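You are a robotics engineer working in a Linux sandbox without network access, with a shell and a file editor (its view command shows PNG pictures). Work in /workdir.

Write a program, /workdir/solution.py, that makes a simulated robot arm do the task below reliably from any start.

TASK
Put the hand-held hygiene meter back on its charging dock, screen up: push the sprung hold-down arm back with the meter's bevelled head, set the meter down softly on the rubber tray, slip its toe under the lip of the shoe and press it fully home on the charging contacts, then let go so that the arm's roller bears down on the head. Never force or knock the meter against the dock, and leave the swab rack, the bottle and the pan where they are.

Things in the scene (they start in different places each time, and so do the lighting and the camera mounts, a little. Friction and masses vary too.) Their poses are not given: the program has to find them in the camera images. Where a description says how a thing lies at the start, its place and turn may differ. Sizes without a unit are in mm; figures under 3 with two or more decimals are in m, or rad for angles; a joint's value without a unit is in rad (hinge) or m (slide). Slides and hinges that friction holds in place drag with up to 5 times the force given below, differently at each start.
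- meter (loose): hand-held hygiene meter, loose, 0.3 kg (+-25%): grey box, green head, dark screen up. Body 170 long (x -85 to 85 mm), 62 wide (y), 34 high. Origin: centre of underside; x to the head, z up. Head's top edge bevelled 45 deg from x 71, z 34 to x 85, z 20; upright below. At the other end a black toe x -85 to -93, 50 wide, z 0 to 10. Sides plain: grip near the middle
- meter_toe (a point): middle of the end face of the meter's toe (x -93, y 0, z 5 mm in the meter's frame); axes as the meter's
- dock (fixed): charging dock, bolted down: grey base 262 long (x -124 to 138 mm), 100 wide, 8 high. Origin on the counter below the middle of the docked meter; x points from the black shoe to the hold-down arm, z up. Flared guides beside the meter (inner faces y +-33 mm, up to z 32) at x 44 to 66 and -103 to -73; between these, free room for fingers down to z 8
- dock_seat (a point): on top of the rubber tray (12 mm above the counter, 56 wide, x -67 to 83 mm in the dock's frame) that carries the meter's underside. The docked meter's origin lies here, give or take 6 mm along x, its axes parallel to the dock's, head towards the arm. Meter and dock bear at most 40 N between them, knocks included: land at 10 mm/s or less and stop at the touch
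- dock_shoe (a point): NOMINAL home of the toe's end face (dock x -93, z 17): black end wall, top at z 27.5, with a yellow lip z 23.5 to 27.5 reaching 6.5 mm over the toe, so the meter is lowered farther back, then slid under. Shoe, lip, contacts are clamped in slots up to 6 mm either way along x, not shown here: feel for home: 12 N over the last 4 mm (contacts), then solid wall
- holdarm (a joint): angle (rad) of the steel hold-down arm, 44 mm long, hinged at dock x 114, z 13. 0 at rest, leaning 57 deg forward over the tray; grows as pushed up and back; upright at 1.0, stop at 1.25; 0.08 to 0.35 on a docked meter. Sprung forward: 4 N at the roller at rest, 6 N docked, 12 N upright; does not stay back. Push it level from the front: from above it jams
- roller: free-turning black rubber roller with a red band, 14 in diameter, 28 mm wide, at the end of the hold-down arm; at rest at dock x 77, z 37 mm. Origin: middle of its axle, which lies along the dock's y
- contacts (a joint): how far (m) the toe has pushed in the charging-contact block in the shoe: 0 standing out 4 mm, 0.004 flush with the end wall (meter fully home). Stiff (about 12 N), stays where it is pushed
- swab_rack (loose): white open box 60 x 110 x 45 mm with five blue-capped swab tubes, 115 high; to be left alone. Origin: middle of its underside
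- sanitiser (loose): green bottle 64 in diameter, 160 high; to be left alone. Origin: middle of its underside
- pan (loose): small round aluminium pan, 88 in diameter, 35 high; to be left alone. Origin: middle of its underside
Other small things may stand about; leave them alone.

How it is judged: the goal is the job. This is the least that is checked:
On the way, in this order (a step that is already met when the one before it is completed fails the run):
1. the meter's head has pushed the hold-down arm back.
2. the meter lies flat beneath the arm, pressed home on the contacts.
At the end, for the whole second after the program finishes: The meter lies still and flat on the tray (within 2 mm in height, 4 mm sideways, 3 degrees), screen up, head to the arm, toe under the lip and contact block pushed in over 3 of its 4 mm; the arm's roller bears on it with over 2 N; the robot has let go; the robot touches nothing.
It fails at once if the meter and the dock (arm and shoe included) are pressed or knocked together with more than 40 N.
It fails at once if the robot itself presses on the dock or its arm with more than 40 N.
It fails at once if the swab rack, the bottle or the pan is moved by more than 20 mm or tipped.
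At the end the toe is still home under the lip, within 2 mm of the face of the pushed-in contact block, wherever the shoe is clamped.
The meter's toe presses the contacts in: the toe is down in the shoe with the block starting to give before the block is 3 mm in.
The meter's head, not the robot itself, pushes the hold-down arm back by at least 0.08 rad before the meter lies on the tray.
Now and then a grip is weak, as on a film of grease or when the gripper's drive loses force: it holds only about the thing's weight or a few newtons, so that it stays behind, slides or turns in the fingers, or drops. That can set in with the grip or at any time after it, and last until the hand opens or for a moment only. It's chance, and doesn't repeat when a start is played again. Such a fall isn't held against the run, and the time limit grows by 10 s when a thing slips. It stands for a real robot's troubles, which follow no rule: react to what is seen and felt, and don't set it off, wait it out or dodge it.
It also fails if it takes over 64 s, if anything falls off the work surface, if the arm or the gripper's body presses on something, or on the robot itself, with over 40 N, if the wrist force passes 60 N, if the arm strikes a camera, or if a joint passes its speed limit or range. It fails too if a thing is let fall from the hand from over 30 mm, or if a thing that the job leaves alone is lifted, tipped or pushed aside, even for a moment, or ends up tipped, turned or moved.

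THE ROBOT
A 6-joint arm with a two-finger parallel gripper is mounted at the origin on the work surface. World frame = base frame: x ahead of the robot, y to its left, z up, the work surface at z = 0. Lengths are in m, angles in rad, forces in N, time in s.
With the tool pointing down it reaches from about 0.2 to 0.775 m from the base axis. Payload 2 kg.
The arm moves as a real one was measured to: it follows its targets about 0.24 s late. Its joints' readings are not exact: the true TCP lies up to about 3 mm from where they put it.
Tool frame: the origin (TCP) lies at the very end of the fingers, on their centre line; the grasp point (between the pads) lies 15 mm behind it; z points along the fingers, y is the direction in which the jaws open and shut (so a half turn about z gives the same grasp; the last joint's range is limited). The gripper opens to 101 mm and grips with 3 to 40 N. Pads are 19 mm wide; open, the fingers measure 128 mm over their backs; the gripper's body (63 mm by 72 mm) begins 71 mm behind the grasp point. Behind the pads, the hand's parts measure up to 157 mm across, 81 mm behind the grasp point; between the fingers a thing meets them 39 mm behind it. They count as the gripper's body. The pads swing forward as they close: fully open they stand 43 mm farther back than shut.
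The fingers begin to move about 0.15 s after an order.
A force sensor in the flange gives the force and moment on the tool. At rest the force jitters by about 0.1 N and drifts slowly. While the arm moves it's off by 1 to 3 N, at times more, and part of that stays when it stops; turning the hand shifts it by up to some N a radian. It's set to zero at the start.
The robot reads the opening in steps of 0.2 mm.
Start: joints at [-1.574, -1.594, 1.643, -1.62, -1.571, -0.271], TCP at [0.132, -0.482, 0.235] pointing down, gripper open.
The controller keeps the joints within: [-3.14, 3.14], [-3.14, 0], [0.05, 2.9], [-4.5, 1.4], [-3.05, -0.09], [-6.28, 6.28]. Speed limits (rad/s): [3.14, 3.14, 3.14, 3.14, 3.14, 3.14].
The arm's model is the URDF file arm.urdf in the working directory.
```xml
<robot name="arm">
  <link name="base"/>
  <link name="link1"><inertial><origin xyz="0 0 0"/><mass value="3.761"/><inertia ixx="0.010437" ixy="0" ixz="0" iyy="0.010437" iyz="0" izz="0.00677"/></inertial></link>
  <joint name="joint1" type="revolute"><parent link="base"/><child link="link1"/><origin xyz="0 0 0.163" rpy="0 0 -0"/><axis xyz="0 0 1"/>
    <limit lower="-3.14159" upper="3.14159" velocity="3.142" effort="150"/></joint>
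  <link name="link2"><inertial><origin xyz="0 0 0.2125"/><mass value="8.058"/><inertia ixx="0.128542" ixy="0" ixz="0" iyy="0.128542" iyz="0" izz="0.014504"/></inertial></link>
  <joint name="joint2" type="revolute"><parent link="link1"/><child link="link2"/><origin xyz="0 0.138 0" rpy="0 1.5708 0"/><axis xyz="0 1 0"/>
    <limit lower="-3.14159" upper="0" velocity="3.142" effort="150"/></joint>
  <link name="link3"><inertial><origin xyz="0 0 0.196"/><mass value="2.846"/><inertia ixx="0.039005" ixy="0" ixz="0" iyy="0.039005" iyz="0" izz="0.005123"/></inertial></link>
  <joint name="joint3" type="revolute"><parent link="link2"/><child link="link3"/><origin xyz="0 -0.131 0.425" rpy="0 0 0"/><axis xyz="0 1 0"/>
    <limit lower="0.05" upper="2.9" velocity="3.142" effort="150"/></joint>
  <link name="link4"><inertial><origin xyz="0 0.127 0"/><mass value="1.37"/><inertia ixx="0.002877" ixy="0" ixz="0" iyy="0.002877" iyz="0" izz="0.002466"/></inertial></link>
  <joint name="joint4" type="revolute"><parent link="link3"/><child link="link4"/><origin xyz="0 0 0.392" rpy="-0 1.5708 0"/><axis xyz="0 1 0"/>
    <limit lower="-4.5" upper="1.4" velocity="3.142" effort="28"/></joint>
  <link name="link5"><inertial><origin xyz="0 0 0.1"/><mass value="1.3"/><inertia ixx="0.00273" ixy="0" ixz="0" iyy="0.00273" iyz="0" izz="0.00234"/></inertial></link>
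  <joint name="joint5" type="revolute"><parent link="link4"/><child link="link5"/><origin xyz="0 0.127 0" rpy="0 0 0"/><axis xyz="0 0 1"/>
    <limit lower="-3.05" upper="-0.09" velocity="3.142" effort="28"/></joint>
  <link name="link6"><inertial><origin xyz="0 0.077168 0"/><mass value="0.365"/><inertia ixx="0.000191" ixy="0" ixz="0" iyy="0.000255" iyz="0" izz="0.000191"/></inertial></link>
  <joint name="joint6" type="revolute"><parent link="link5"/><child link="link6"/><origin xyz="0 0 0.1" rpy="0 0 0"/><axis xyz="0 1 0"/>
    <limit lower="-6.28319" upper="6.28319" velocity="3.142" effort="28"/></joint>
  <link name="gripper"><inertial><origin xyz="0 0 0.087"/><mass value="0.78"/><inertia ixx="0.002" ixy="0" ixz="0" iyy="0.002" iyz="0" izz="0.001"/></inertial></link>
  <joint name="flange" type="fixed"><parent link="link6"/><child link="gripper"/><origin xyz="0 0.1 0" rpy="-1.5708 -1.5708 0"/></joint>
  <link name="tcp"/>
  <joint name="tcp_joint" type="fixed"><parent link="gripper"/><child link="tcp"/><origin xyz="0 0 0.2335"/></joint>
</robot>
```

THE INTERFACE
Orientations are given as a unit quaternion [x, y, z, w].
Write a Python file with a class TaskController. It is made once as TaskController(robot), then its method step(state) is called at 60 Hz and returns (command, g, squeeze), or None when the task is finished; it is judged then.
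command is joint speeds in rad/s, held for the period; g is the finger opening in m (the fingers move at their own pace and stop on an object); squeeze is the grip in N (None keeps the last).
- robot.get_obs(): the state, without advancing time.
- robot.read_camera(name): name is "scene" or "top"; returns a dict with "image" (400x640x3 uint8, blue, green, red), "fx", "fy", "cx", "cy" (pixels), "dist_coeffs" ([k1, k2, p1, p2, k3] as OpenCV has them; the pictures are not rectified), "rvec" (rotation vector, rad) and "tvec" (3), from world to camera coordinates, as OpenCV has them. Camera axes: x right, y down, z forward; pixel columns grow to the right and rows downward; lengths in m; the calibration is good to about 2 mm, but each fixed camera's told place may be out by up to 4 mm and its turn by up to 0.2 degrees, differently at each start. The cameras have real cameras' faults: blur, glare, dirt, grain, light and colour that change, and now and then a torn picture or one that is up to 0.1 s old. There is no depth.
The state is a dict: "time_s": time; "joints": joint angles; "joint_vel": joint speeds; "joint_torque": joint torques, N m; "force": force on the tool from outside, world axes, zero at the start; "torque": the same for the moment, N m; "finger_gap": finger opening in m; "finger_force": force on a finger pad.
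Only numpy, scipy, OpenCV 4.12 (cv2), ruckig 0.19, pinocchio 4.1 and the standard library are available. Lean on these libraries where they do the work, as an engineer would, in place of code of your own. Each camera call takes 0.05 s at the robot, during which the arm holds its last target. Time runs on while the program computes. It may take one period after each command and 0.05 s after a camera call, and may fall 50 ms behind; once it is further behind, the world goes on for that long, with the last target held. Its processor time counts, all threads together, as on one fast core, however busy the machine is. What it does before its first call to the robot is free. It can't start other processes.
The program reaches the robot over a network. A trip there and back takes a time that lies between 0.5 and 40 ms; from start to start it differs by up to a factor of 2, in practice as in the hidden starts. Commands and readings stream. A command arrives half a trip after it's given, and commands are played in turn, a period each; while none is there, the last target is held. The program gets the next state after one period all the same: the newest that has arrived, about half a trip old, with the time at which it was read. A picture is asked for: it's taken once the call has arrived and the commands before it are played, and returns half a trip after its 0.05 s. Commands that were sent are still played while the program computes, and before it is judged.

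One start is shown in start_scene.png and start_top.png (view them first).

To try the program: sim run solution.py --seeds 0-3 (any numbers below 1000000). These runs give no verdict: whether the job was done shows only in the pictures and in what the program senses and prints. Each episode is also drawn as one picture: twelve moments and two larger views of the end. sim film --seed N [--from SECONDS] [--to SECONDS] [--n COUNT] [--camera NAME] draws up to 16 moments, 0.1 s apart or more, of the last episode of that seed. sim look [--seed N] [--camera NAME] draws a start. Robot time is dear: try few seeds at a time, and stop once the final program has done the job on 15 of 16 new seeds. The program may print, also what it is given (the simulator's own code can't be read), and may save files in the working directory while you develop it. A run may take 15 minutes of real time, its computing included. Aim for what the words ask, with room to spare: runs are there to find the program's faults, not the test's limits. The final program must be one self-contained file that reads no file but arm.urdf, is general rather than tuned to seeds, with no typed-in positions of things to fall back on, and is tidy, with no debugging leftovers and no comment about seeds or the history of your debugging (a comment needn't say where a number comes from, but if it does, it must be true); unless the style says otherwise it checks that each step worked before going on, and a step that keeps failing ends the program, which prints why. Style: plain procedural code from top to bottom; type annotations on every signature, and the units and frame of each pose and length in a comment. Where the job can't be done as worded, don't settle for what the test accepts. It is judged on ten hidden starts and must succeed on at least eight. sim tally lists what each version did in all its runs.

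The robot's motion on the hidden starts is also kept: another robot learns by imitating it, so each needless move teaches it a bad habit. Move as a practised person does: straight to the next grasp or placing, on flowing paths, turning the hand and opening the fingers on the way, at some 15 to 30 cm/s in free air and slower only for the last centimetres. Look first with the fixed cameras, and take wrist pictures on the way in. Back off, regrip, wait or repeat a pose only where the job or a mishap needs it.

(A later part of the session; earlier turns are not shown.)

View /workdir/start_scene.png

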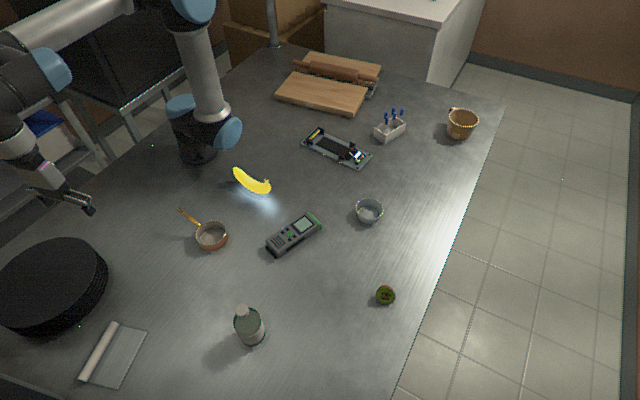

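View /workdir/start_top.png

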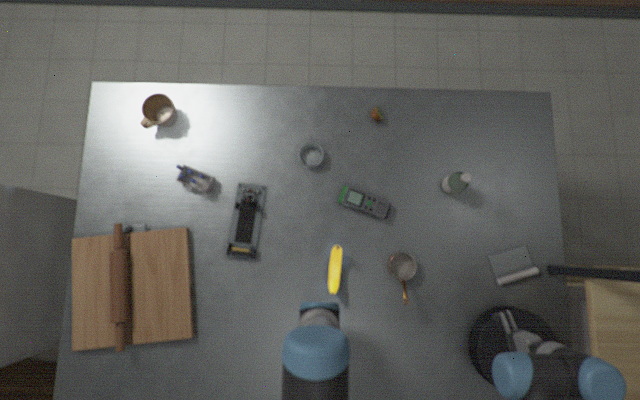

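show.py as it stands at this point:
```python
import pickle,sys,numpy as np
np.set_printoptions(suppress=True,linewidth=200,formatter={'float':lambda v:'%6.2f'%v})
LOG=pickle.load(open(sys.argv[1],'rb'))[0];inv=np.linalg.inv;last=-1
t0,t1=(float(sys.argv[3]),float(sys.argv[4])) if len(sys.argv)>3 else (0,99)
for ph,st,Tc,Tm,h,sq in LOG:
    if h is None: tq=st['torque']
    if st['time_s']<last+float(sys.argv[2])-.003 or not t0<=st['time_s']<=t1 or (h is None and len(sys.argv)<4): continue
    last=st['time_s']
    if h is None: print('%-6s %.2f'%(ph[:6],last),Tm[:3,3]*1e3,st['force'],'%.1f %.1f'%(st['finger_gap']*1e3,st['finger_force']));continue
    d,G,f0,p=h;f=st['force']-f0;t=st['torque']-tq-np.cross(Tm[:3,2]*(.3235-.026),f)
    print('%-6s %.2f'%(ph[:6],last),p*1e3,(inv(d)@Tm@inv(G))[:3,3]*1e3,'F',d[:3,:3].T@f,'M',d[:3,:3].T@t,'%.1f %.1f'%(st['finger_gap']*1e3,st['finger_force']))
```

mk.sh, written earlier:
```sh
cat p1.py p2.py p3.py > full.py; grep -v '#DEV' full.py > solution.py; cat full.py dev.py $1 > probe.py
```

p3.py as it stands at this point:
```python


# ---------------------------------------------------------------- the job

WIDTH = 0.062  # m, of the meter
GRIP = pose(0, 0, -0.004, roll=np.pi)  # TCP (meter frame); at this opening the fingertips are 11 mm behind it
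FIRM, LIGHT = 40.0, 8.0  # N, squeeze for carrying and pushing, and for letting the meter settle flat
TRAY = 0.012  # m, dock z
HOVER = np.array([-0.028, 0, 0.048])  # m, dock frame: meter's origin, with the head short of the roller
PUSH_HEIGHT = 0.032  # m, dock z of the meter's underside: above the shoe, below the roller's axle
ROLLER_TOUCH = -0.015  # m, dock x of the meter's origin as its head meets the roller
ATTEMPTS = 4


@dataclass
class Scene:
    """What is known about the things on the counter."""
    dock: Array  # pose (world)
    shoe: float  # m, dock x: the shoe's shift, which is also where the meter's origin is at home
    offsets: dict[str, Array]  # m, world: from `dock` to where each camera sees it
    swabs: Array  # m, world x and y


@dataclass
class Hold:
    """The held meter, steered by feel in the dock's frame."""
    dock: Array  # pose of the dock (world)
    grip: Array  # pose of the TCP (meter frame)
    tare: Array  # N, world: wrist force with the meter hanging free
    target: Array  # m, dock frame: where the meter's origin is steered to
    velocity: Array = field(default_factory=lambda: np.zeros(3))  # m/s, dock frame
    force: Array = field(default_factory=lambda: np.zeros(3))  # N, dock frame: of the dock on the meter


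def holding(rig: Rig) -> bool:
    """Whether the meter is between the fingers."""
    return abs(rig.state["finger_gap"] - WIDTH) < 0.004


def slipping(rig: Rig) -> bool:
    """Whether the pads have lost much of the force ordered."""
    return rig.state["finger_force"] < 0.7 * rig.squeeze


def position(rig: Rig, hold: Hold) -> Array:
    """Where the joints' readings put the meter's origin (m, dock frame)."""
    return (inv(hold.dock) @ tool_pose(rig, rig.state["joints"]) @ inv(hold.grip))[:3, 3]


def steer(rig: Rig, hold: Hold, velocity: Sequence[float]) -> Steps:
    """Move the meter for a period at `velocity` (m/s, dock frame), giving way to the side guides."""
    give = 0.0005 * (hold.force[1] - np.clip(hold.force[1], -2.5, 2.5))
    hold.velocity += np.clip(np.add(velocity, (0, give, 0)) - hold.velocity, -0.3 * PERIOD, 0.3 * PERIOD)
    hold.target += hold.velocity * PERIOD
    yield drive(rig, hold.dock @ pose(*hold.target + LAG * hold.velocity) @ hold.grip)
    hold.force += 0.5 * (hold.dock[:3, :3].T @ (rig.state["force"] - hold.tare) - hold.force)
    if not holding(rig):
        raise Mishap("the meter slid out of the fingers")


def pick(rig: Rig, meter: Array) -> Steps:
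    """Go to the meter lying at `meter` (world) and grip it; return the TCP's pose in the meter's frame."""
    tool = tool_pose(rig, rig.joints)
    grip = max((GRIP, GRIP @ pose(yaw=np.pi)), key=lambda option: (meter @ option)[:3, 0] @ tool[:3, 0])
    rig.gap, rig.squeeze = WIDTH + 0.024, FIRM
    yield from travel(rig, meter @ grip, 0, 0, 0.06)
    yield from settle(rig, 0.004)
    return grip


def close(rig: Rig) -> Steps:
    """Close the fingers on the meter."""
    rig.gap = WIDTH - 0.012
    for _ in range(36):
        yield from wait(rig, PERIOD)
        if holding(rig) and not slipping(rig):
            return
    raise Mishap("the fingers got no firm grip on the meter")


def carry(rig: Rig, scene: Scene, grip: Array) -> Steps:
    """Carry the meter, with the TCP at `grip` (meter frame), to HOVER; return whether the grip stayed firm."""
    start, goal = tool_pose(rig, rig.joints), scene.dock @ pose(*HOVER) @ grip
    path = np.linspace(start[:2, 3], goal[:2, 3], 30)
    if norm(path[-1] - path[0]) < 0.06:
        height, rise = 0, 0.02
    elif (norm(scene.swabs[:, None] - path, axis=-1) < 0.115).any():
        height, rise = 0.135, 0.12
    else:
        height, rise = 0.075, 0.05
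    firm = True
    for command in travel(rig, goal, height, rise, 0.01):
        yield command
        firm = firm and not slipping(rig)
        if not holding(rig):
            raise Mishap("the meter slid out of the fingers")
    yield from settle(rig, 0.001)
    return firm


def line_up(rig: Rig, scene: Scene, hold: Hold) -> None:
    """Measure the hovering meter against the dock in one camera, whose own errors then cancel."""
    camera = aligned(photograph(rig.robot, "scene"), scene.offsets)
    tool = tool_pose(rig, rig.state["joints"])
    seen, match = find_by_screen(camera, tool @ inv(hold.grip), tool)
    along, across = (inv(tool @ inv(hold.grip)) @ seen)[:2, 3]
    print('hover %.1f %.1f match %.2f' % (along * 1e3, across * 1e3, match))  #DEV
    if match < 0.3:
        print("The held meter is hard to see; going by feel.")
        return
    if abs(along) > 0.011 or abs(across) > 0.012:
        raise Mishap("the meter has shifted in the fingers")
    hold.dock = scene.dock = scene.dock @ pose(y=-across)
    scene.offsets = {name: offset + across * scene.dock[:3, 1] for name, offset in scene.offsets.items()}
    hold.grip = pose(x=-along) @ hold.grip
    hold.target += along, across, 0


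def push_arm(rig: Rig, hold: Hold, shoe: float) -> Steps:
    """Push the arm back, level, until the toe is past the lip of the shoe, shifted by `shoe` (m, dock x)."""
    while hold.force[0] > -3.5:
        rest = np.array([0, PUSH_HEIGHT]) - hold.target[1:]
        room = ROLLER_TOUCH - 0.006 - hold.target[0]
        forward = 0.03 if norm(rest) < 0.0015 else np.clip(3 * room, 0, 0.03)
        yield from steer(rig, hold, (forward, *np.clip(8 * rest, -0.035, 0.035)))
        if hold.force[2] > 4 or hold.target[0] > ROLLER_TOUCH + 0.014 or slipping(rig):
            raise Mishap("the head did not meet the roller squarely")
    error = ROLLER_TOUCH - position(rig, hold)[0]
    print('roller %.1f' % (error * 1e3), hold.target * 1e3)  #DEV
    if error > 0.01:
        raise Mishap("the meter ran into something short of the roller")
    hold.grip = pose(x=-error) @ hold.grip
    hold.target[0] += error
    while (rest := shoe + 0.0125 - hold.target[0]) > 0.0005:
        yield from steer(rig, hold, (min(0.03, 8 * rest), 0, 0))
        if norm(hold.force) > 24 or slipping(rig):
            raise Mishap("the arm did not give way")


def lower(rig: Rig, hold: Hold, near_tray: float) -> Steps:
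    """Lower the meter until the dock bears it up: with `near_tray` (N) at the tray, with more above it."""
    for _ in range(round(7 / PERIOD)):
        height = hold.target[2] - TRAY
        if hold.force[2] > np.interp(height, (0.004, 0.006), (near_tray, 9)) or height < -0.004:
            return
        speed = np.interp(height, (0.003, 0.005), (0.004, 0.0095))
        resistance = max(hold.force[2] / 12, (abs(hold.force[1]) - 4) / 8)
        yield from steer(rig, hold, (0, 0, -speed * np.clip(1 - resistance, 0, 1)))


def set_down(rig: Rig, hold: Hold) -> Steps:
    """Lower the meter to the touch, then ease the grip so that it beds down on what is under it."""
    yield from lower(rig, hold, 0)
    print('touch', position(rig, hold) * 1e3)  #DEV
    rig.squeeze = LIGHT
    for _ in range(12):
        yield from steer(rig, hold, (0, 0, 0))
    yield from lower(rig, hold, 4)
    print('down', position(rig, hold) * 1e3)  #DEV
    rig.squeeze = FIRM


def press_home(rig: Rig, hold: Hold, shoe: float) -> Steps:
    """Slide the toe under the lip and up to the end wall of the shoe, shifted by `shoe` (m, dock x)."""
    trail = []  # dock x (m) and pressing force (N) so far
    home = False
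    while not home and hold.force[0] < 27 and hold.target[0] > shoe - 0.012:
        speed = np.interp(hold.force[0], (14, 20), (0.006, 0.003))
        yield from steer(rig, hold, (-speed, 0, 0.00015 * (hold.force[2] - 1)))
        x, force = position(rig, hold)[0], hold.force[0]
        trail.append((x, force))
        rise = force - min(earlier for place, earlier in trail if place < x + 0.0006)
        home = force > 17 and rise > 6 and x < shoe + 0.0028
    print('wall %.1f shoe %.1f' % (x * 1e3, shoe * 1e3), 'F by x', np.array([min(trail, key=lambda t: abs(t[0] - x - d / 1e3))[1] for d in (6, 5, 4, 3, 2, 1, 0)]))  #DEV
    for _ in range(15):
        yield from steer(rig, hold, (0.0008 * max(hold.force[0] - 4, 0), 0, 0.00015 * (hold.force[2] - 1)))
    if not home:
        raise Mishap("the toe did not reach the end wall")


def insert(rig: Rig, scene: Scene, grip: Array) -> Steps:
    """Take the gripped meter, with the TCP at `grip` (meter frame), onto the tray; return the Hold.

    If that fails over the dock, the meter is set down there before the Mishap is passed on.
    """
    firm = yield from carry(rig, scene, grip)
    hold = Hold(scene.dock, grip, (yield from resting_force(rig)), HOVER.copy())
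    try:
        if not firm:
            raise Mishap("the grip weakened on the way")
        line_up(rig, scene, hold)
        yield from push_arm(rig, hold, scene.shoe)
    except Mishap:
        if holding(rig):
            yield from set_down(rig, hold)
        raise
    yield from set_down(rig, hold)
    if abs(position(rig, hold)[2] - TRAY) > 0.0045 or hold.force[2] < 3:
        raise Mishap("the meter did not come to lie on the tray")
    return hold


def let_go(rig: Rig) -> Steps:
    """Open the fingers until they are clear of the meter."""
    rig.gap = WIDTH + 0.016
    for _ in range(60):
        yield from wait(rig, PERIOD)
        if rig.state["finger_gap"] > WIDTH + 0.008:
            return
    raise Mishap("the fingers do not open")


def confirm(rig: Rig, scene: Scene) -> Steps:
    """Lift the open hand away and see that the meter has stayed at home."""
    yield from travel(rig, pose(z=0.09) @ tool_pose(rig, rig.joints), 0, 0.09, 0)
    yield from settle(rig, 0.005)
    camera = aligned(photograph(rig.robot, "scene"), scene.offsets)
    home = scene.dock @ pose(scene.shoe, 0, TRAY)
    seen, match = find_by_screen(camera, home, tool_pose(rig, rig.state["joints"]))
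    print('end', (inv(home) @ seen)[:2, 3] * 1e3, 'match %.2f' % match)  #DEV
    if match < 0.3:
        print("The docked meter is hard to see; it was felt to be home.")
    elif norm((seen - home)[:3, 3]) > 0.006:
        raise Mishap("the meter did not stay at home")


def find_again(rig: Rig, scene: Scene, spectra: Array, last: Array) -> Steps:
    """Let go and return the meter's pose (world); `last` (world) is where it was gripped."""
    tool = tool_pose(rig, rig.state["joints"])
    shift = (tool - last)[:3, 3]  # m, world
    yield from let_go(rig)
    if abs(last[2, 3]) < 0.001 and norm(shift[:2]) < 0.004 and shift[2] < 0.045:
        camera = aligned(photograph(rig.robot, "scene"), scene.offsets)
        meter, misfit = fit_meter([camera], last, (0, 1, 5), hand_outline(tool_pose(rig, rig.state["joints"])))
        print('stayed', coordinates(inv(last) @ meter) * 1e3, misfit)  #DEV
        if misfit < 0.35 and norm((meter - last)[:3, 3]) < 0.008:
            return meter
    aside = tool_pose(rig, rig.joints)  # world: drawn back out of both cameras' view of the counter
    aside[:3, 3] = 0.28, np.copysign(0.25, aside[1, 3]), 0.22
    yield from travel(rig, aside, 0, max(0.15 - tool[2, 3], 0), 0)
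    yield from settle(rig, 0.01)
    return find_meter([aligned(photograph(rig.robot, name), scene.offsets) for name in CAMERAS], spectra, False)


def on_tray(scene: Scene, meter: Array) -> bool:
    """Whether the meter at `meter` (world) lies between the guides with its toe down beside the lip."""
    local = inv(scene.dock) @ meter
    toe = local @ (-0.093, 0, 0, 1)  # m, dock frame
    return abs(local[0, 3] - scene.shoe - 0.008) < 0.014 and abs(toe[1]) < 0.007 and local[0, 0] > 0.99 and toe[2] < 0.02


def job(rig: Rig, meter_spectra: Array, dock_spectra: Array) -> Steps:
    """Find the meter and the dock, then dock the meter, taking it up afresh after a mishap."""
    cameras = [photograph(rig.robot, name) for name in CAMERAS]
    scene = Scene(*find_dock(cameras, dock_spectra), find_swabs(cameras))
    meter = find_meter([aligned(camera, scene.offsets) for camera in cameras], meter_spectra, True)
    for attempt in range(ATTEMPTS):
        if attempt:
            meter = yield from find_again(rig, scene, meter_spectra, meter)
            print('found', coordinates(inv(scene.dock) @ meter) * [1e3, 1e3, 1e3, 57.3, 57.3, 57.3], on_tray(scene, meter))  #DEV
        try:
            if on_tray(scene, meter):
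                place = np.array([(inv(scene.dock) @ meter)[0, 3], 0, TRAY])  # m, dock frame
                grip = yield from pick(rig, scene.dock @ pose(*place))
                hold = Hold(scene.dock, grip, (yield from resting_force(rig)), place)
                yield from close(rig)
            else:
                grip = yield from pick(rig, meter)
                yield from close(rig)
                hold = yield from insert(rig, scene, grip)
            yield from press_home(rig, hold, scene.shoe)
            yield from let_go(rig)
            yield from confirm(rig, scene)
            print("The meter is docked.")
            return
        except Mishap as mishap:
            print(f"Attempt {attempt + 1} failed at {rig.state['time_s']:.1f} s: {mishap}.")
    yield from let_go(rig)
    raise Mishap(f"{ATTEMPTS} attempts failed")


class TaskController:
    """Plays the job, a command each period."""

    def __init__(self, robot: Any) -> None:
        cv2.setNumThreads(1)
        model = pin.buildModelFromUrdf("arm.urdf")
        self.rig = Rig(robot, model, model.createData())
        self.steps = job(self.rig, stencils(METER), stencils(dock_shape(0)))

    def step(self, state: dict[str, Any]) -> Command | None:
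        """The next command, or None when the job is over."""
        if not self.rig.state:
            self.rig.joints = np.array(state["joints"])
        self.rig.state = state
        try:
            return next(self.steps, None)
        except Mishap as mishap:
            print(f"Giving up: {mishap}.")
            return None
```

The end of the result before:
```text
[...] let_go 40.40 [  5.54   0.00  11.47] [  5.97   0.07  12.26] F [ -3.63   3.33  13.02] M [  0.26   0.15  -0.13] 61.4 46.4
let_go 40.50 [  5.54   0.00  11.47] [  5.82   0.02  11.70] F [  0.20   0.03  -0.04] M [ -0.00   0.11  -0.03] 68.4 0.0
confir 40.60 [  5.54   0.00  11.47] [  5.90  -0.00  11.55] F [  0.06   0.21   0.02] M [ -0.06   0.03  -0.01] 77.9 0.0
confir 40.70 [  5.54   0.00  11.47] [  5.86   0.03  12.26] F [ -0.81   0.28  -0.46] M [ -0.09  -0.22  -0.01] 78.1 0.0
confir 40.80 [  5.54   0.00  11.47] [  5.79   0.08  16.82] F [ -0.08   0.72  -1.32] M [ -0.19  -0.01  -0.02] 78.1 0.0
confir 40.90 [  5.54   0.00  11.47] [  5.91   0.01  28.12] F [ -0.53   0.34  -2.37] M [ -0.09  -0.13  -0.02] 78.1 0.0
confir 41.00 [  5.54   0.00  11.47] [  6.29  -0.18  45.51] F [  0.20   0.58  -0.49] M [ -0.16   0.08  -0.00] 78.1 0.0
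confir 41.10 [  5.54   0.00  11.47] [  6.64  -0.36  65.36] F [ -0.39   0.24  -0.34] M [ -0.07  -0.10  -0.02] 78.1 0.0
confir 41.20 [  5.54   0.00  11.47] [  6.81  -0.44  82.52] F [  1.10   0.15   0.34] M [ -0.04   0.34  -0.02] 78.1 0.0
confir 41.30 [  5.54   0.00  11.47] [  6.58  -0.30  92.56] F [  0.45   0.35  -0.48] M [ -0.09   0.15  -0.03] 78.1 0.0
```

```bash
cd /workdir; python - <<'E'
s=open('p3.py').read()
a=s.index('def lower(');b=s.index('def let_go(')
s=s[:a]+'''def sink(rig: Rig, hold: Hold) -> Steps:
    """Lower the meter for a period: slower near the tray and as the dock resists."""
    speed = np.interp(hold.target[2] - TRAY, (0.003, 0.005), (0.004, 0.0095))
    resistance = max(hold.force[2] / 12, (abs(hold.force[1]) - 4) / 8)
    yield from steer(rig, hold, (0, 0, -speed * np.clip(1 - resistance, 0.1, 1)))


def land(rig: Rig, hold: Hold) -> Steps:
    """Lower the meter between the guides until it touches the tray.

    The roller tips the meter head down in the pads, which would hold the toe above the slot under
    the lip, so on the way down the hand leans back about the pads.
    """
    ticks = 0
    while hold.force[2] < np.interp(hold.target[2] - TRAY, (0.005, 0.007), (0.5, 10)):
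        if ticks < 60:
            hold.grip = pose(z=PAD_HEIGHT) @ pose(pitch=-LEAN / 60) @ pose(z=-PAD_HEIGHT) @ hold.grip
        ticks += 1
        yield from sink(rig, hold)
        if slipping(rig):
            raise Mishap("the grip weakened while lowering the meter")
        if hold.target[2] < TRAY - 0.004:
            raise Mishap("the tray was not felt")
    print('touch', position(rig, hold) * 1e3)  #DEV
    if position(rig, hold)[2] > TRAY + 0.006:
        raise Mishap("the meter caught on something above the tray")


def set_down(rig: Rig, hold: Hold) -> Steps:
    """Lower the meter where it is, then ease the grip so that it beds down on whatever is under it."""
    for squeeze in (FIRM, LIGHT):
        rig.squeeze = squeeze
        for _ in range(12):
            yield from steer(rig, hold, (0, 0, 0))
        while hold.force[2] < 7 and hold.target[2] > TRAY:
            yield from sink(rig, hold)


def press_home(rig: Rig, hold: Hold, shoe: float) -> Steps:
    """Slide the toe under the lip and up to the end wall of the shoe, shifted by `shoe` (m, dock x)."""
    trail = []  # dock x (m) and pressing force (N) so far
    trouble = None
    while trouble is None:
        speed = np.interp(hold.force[0], (14, 20), (0.006, 0.003))
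        bearing = 0.00015 * (hold.force[2] - 1) if hold.force[0] < 3 else 0  # m/s, keeps a light touch on the tray
        yield from steer(rig, hold, (-speed, 0, bearing))
        x, force = position(rig, hold)[0], hold.force[0]
        trail.append((x, force))
        stopped = force > 17 and force - min(earlier for place, earlier in trail if place < x + 0.0006) > 6
        if slipping(rig):
            trouble = "the grip weakened while pressing the meter home"
        elif stopped and x < shoe + 0.0028:
            break
        elif force > 27 or (stopped and x > shoe + 0.0055):
            trouble = "the toe stopped short of the end wall"
        elif x < shoe - 0.008:
            trouble = "the end wall was not felt"
    print('wall %.1f shoe %.1f' % (x * 1e3, shoe * 1e3), 'F by x', np.array([min(trail, key=lambda t: abs(t[0] - x - d / 1e3))[1] for d in (6, 5, 4, 3, 2, 1, 0)]))  #DEV
    for _ in range(12):
        yield from steer(rig, hold, (0.0007 * max(hold.force[0] - 5, 0), 0, 0))
    if trouble:
        raise Mishap(trouble)


def insert(rig: Rig, scene: Scene, grip: Array) -> Steps:
    """Take the gripped meter, with the TCP at `grip` (meter frame), onto the tray; return the Hold.

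    If that fails over the dock, the meter is set down there before the Mishap is passed on.
    """
    firm = yield from carry(rig, scene, grip)
    hold = Hold(scene.dock, grip, (yield from resting_force(rig)), HOVER.copy())
    try:
        if not firm:
            raise Mishap("the grip weakened on the way")
        line_up(rig, scene, hold)
        yield from push_arm(rig, hold, scene.shoe)
        yield from land(rig, hold)
    except Mishap:
        if holding(rig):
            yield from set_down(rig, hold)
        raise
    return hold


'''+s[b:]
s=s.replace('shoe + 0.0125','shoe + 0.011').replace('40.0, 8.0  # N, squeeze for carrying and pushing, and for letting the meter settle flat','40.0, 4.0  # N, squeeze for holding the meter, and for letting it turn in the pads')
s=s.replace('ATTEMPTS = 4','''PAD_HEIGHT = 0.02  # m, meter z of the middle of the pads
LEAN = 0.04  # rad, by which the hand leans back as it lowers the meter under the roller
ATTEMPTS = 6''')
a=s.index('def find_again(');b=s.index('    aside = ')
s=s[:a]+'''def find_again(rig: Rig, scene: Scene, spectra: Array, last: Array) -> Steps:
    """Let go and return the meter's pose (world); `last` (world) is where it last lay."""
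    tool = tool_pose(rig, rig.state["joints"])
    shift = (tool - last)[:3, 3]  # m, world
    stayed_behind = abs(last[2, 3]) < 0.001 and norm(shift[:2]) < 0.004 and shift[2] < 0.045
    yield from let_go(rig)
    if stayed_behind or on_tray(scene, last):
        camera = aligned(photograph(rig.robot, "scene"), scene.offsets)
        meter, match = find_by_screen(camera, last, tool_pose(rig, rig.state["joints"]))
        print('stayed', coordinates(inv(last) @ meter) * 1e3, match)  #DEV
        if match > 0.4 and abs((inv(last) @ meter)[1, 3]) < 0.008:
            return meter
'''+s[b:]
s=s.replace('''                hold = yield from insert(rig, scene, grip)
''','''                hold = yield from insert(rig, scene, grip)
                meter = scene.dock @ pose(scene.shoe + 0.006, 0, TRAY)
''').replace('''                grip = yield from pick(rig, scene.dock @ pose(*place))
''','''                meter = scene.dock @ pose(*place)
                grip = yield from pick(rig, meter)
''').replace('"""Go to the meter lying at `meter` (world) and grip it; return','"""Put the open fingers around the meter at `meter` (world); return')
open('p3.py','w').write(s)
E
sed -i "s/'lower',/'sink',/" dev.py; sh mk.sh; sim run probe.py --seeds 3-5,11 | tee /tmp/o.txt;  python show.py $(grep -o '/workdir/data/r_[0-9]*.pkl' /tmp/o.txt|head -1) .1 10 15.5
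```

```text
seed 3: ran (27.62 s, 0.53 s of it while the program computed)
  peaks (forces smoothed over 0.04 s; joint_speed as a share of its limit): {'wrist_N': 20.39, 'joint_speed': 0.4}
  printed:
    hover -2.2 -0.2 match 0.72
    Attempt 1 failed at 12.0 s: the head did not meet the roller squarely.
    found [-25.96   1.11  22.18   1.48   5.07  -0.12] False
    hover 0.9 -0.4 match 0.72
    roller -1.6 [-9.74 -0.   32.03]
    touch [13.64  0.28 14.43]
    wall 4.4 shoe 5.5 F by x [-3.01 -2.74  7.16  7.25  6.98  7.25 17.03]
    end [-0.7   0.98] match 0.58
    The meter is docked.
    /workdir/data/r_225420.pkl pick@0.0 close@4.6 carry@4.9 job@8.3 push_arm@8.4 set_down@8.9 find_again@12.0 pick@14.5 close@17.3 carry@17.7 job@18.5 push_arm@18.6 land@20.7 press_home@22.6 let_go@25.1 confirm@25.3 job@26.2
seed 4: ran (43.62 s, 1.13 s of it while the program computed)
  peaks (forces smoothed over 0.04 s; joint_speed as a share of its limit): {'wrist_N': 40.2, 'joint_speed': 0.24}
  printed:
    hover -1.3 -0.6 match 0.70
    roller -0.4 [-10.64  -0.    32.03]
    touch [14.43 -0.06 22.02]
    Attempt 1 failed at 10.5 s: the meter caught on something above the tray.
    found [-15.69   1.1   22.34   2.54   5.33  -0.48] False
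    hover 5.2 -5.7 match 0.70
    Attempt 2 failed at 18.0 s: the head did not meet the roller squarely.
    found [-25.46   4.85  26.55   1.26   0.64  -1.27] False
    hover 4.0 1.1 match 0.71
    roller -5.4 [-5.71  0.   32.01]
    touch [13.87 -1.43 24.19]
    Attempt 3 failed at 28.2 s: the meter caught on something above the tray.
    found [-15.67   4.2   22.24   4.05   5.76  -0.67] False
    hover 0.5 3.6 match 0.66
    roller -2.3 [-8.8   0.   32.02]
    touch [13.09 -0.25 15.59]
    wall 4.0 shoe 5.1 F by x [15.34  6.06  8.16 11.94 12.54 12.49 19.21]
    end [0.15 0.05] match 0.27
    The docked meter is hard to see; it was felt to be home.
    The meter is docked.
    /workdir/data/r_226163.pkl pick@0.0 close@3.7 carry@4.0 job@6.7 push_arm@6.8 land@8.9 set_down@10.0 find_again@10.5 pick@12.8 close@15.5 carry@15.8 job@16.7 push_arm@16.8 set_down@17.5 find_again@18.0 pick@20.2 close@22.8 carry@23.1 job@23.9 push_arm@24.0 land@26.3 set_down@27.6 find_again@28.2 pick@30.5 close@33.2 carry@33.6 job@34.5 push_arm@34.6 land@36.7 press_home@38.4 let_go@41.0 confirm@41.2 job@42.1
seed 5: ran (16.71 s, 0.21 s of it while the program computed)
  peaks (forces smoothed over 0.04 s; joint_speed as a share of its limit): {'wrist_N': 19.97, 'joint_speed': 0.26}
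  printed:
    hover 0.5 2.3 match 0.77
    roller -1.9 [-9.3   0.   32.03]
    touch [ 6.49  0.29 13.38]
    wall -2.6 shoe -2.8 F by x [-1.82 -1.84  7.93  8.42  8.6   8.56 17.38]
    end [-0.34  0.5 ] match 0.81
    The meter is docked.
    /workdir/data/r_224839.pkl pick@0.0 close@4.4 carry@4.8 job@7.7 push_arm@7.8 land@9.7 press_home@11.9 let_go@14.2 confirm@14.4 job@15.2
seed 11: ran (15.97 s, 0.19 s of it while the program computed)
  peaks (forces smoothed over 0.04 s; joint_speed as a share of its limit): {'wrist_N': 19.51, 'joint_speed': 0.66}
  printed:
    hover -5.0 -4.0 match 0.66
    roller -2.7 [-8.43 -0.   32.01]
    touch [ 5.2  -0.24 13.88]
    wall -4.7 shoe -4.1 F by x [-0.7  -0.79  9.28  8.8   8.8   8.8  17.18]
    end [ 0.3  -0.41] match 0.70
    The meter is docked.
    /workdir/data/r_224822.pkl pick@0.0 close@3.4 carry@3.8 job@6.8 push_arm@6.9 land@8.8 press_home@10.9 let_go@13.4 confirm@13.7 job@14.5
seed 3 drawn, picture: /workdir/pics/film_30_3.png
seed 4 drawn, picture: /workdir/pics/film_30_4.png
seed 5 drawn, picture: /workdir/pics/film_30_5.png
seed 11 drawn, picture: /workdir/pics/film_30_11.png
4 run
set_do 10.01 [-25.11  -0.01  31.82] [-25.10  -0.01  32.59] F [ -0.26   0.65   3.62] M [ -0.08  -0.02  -0.02] 61.8 5.8
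set_do 10.11 [-25.11  -0.01  31.15] [-25.07  -0.01  32.04] F [ -0.13   1.13   3.11] M [ -0.25  -0.03  -0.02] 61.8 5.9
set_do 10.21 [-25.11  -0.01  30.47] [-25.08  -0.00  31.38] F [ -0.21   0.70   3.47] M [ -0.12  -0.04  -0.01] 61.8 6.1
set_do 10.31 [-25.11  -0.01  29.79] [-25.07  -0.01  30.70] F [ -0.51   0.20   3.26] M [  0.03  -0.12  -0.01] 61.8 6.2
set_do 10.41 [-25.11  -0.01  29.09] [-25.08  -0.00  30.02] F [ -0.44   0.67   2.82] M [ -0.10  -0.11  -0.01] 61.8 6.4
set_do 10.51 [-25.11  -0.01  28.39] [-25.07  -0.01  29.33] F [ -0.82   0.72   3.57] M [ -0.12  -0.21  -0.02] 61.8 6.4
set_do 10.61 [-25.11  -0.01  27.70] [-25.08  -0.01  28.62] F [ -0.39   0.89   3.17] M [ -0.17  -0.09  -0.01] 61.8 6.1
set_do 10.71 [-25.11  -0.01  26.99] [-25.08  -0.01  27.93] F [ -0.28   0.62   3.16] M [ -0.10  -0.07  -0.01] 61.8 6.1
set_do 10.81 [-25.11  -0.01  26.27] [-25.07  -0.00  27.23] F [ -0.37   0.68   3.14] M [ -0.12  -0.09  -0.02] 61.8 6.1
set_do 10.91 [-25.11  -0.01  25.58] [-25.08  -0.01  26.52] F [ -0.21   0.69   3.70] M [ -0.11  -0.05  -0.02] 61.8 6.1
set_do 11.01 [-25.11  -0.01  24.90] [-25.07  -0.00  25.81] F [  0.15   0.99   3.26] M [ -0.20   0.06  -0.02] 61.8 6.1
set_do 11.11 [-25.11  -0.01  24.22] [-25.07  -0.00  25.13] F [ -0.15   0.65   3.35] M [ -0.11  -0.02  -0.02] 61.8 6.1
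set_do 11.21 [-25.11  -0.01  23.52] [-25.08  -0.00  24.44] F [  0.16   0.73   3.38] M [ -0.13   0.07  -0.01] 61.8 6.1
set_do 11.31 [-25.11  -0.01  22.82] [-25.08  -0.00  23.75] F [ -0.11   0.59   2.75] M [ -0.10  -0.02  -0.01] 61.8 6.1
set_do 11.41 [-25.11  -0.01  22.11] [-25.08  -0.00  23.06] F [ -0.23   0.85   3.04] M [ -0.16  -0.06  -0.01] 61.8 6.1
set_do 11.51 [-25.11  -0.01  21.37] [-25.07  -0.00  22.34] F [ -0.51   0.91   2.63] M [ -0.18  -0.12  -0.01] 61.8 6.1
set_do 11.61 [-25.11  -0.01  20.64] [-25.08  -0.01  21.62] F [ -0.40   1.00   2.91] M [ -0.21  -0.10  -0.01] 61.8 6.1
set_do 11.71 [-25.11  -0.01  19.93] [-25.08  -0.01  20.89] F [ -0.68   1.19   3.17] M [ -0.26  -0.17  -0.01] 61.8 6.1
set_do 11.81 [-25.11  -0.01  19.21] [-25.07  -0.00  20.17] F [ -0.81   0.80   2.53] M [ -0.16  -0.22  -0.02] 61.8 6.1
set_do 11.91 [-25.11  -0.01  18.47] [-25.07  -0.01  19.45] F [ -0.04   0.73   2.54] M [ -0.13  -0.00  -0.02] 61.8 6.1
find_a 12.01 [544.08 -120.50  14.80] [ -3.03  -1.01   7.08] 62.0 5.2
find_a 12.11 [544.22 -120.51  14.45] [ -2.84  -0.48   8.35] 62.0 4.8
find_a 12.21 [544.11 -120.50  13.85] [ -0.77  -2.02  -0.16] 66.9 0.0
find_a 12.31 [544.02 -120.50  13.45] [ -0.01  -2.43  -0.46] 77.6 0.0
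find_a 12.41 [543.92 -120.46  13.79] [ -0.04  -2.83  -0.79] 78.1 0.0
find_a 12.51 [543.82 -120.41  17.42] [ -0.85  -1.95  -2.10] 78.1 0.0
find_a 12.61 [543.90 -120.46  27.55] [ -0.18  -2.66  -2.93] 78.1 0.0
find_a 12.71 [544.24 -120.62  45.28] [  0.18  -1.65  -2.17] 78.1 0.0
find_a 12.81 [544.85 -120.92  70.04] [ -0.23  -2.27  -0.71] 78.1 0.0
find_a 12.91 [545.43 -121.20  98.66] [  1.41  -2.36  -1.81] 78.1 0.0
find_a 13.01 [545.33 -121.57 128.37] [  0.46  -1.84  -1.01] 78.1 0.0
find_a 13.11 [542.47 -123.09 157.76] [ -0.18  -2.79  -0.81] 78.1 0.0
find_a 13.21 [534.24 -127.09 183.66] [ -0.17  -1.17  -0.34] 78.1 0.0
find_a 13.31 [519.74 -134.11 202.08] [  0.05  -2.19   0.77] 78.1 0.0
find_a 13.41 [499.08 -144.27 212.08] [  0.50  -2.49   0.28] 78.1 0.0
find_a 13.51 [474.10 -156.77 217.01] [  1.13  -1.12  -0.92] 78.1 0.0
find_a 13.61 [447.52 -170.03 219.29] [ -0.17  -2.56  -2.32] 78.1 0.0
find_a 13.71 [420.59 -183.36 220.27] [ -0.58  -2.48  -1.58] 78.1 0.0
find_a 13.81 [393.61 -196.66 220.64] [ -0.39  -3.30  -0.43] 78.1 0.0
find_a 13.91 [366.66 -209.93 220.75] [  0.48  -2.56  -1.13] 78.1 0.0
find_a 14.01 [340.42 -222.76 220.71] [ -0.82  -2.51  -0.23] 78.1 0.0
find_a 14.11 [317.36 -233.74 220.58] [ -1.59  -2.01  -0.58] 78.1 0.0
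find_a 14.21 [299.89 -241.73 220.39] [ -1.11  -2.92  -0.43] 78.1 0.0
find_a 14.31 [289.52 -246.20 220.23] [ -0.16  -2.21  -1.27] 78.1 0.0
find_a 14.41 [284.35 -248.31 220.14] [  0.18  -2.96  -0.89] 78.1 0.0
pick   15.09 [280.01 -250.00 220.00] [ -0.70  -2.05  -1.27] 78.1 0.0
pick   15.19 [280.09 -249.94 220.00] [ -0.73  -2.09  -1.12] 78.1 0.0
pick   15.29 [281.37 -249.32 219.95] [ -1.43  -2.65  -0.28] 84.8 0.0
pick   15.39 [286.66 -246.78 220.03] [ -0.72  -2.67  -0.80] 86.1 0.0
pick   15.49 [297.62 -241.57 220.13] [ -1.16  -2.83  -0.72] 86.1 0.0
```

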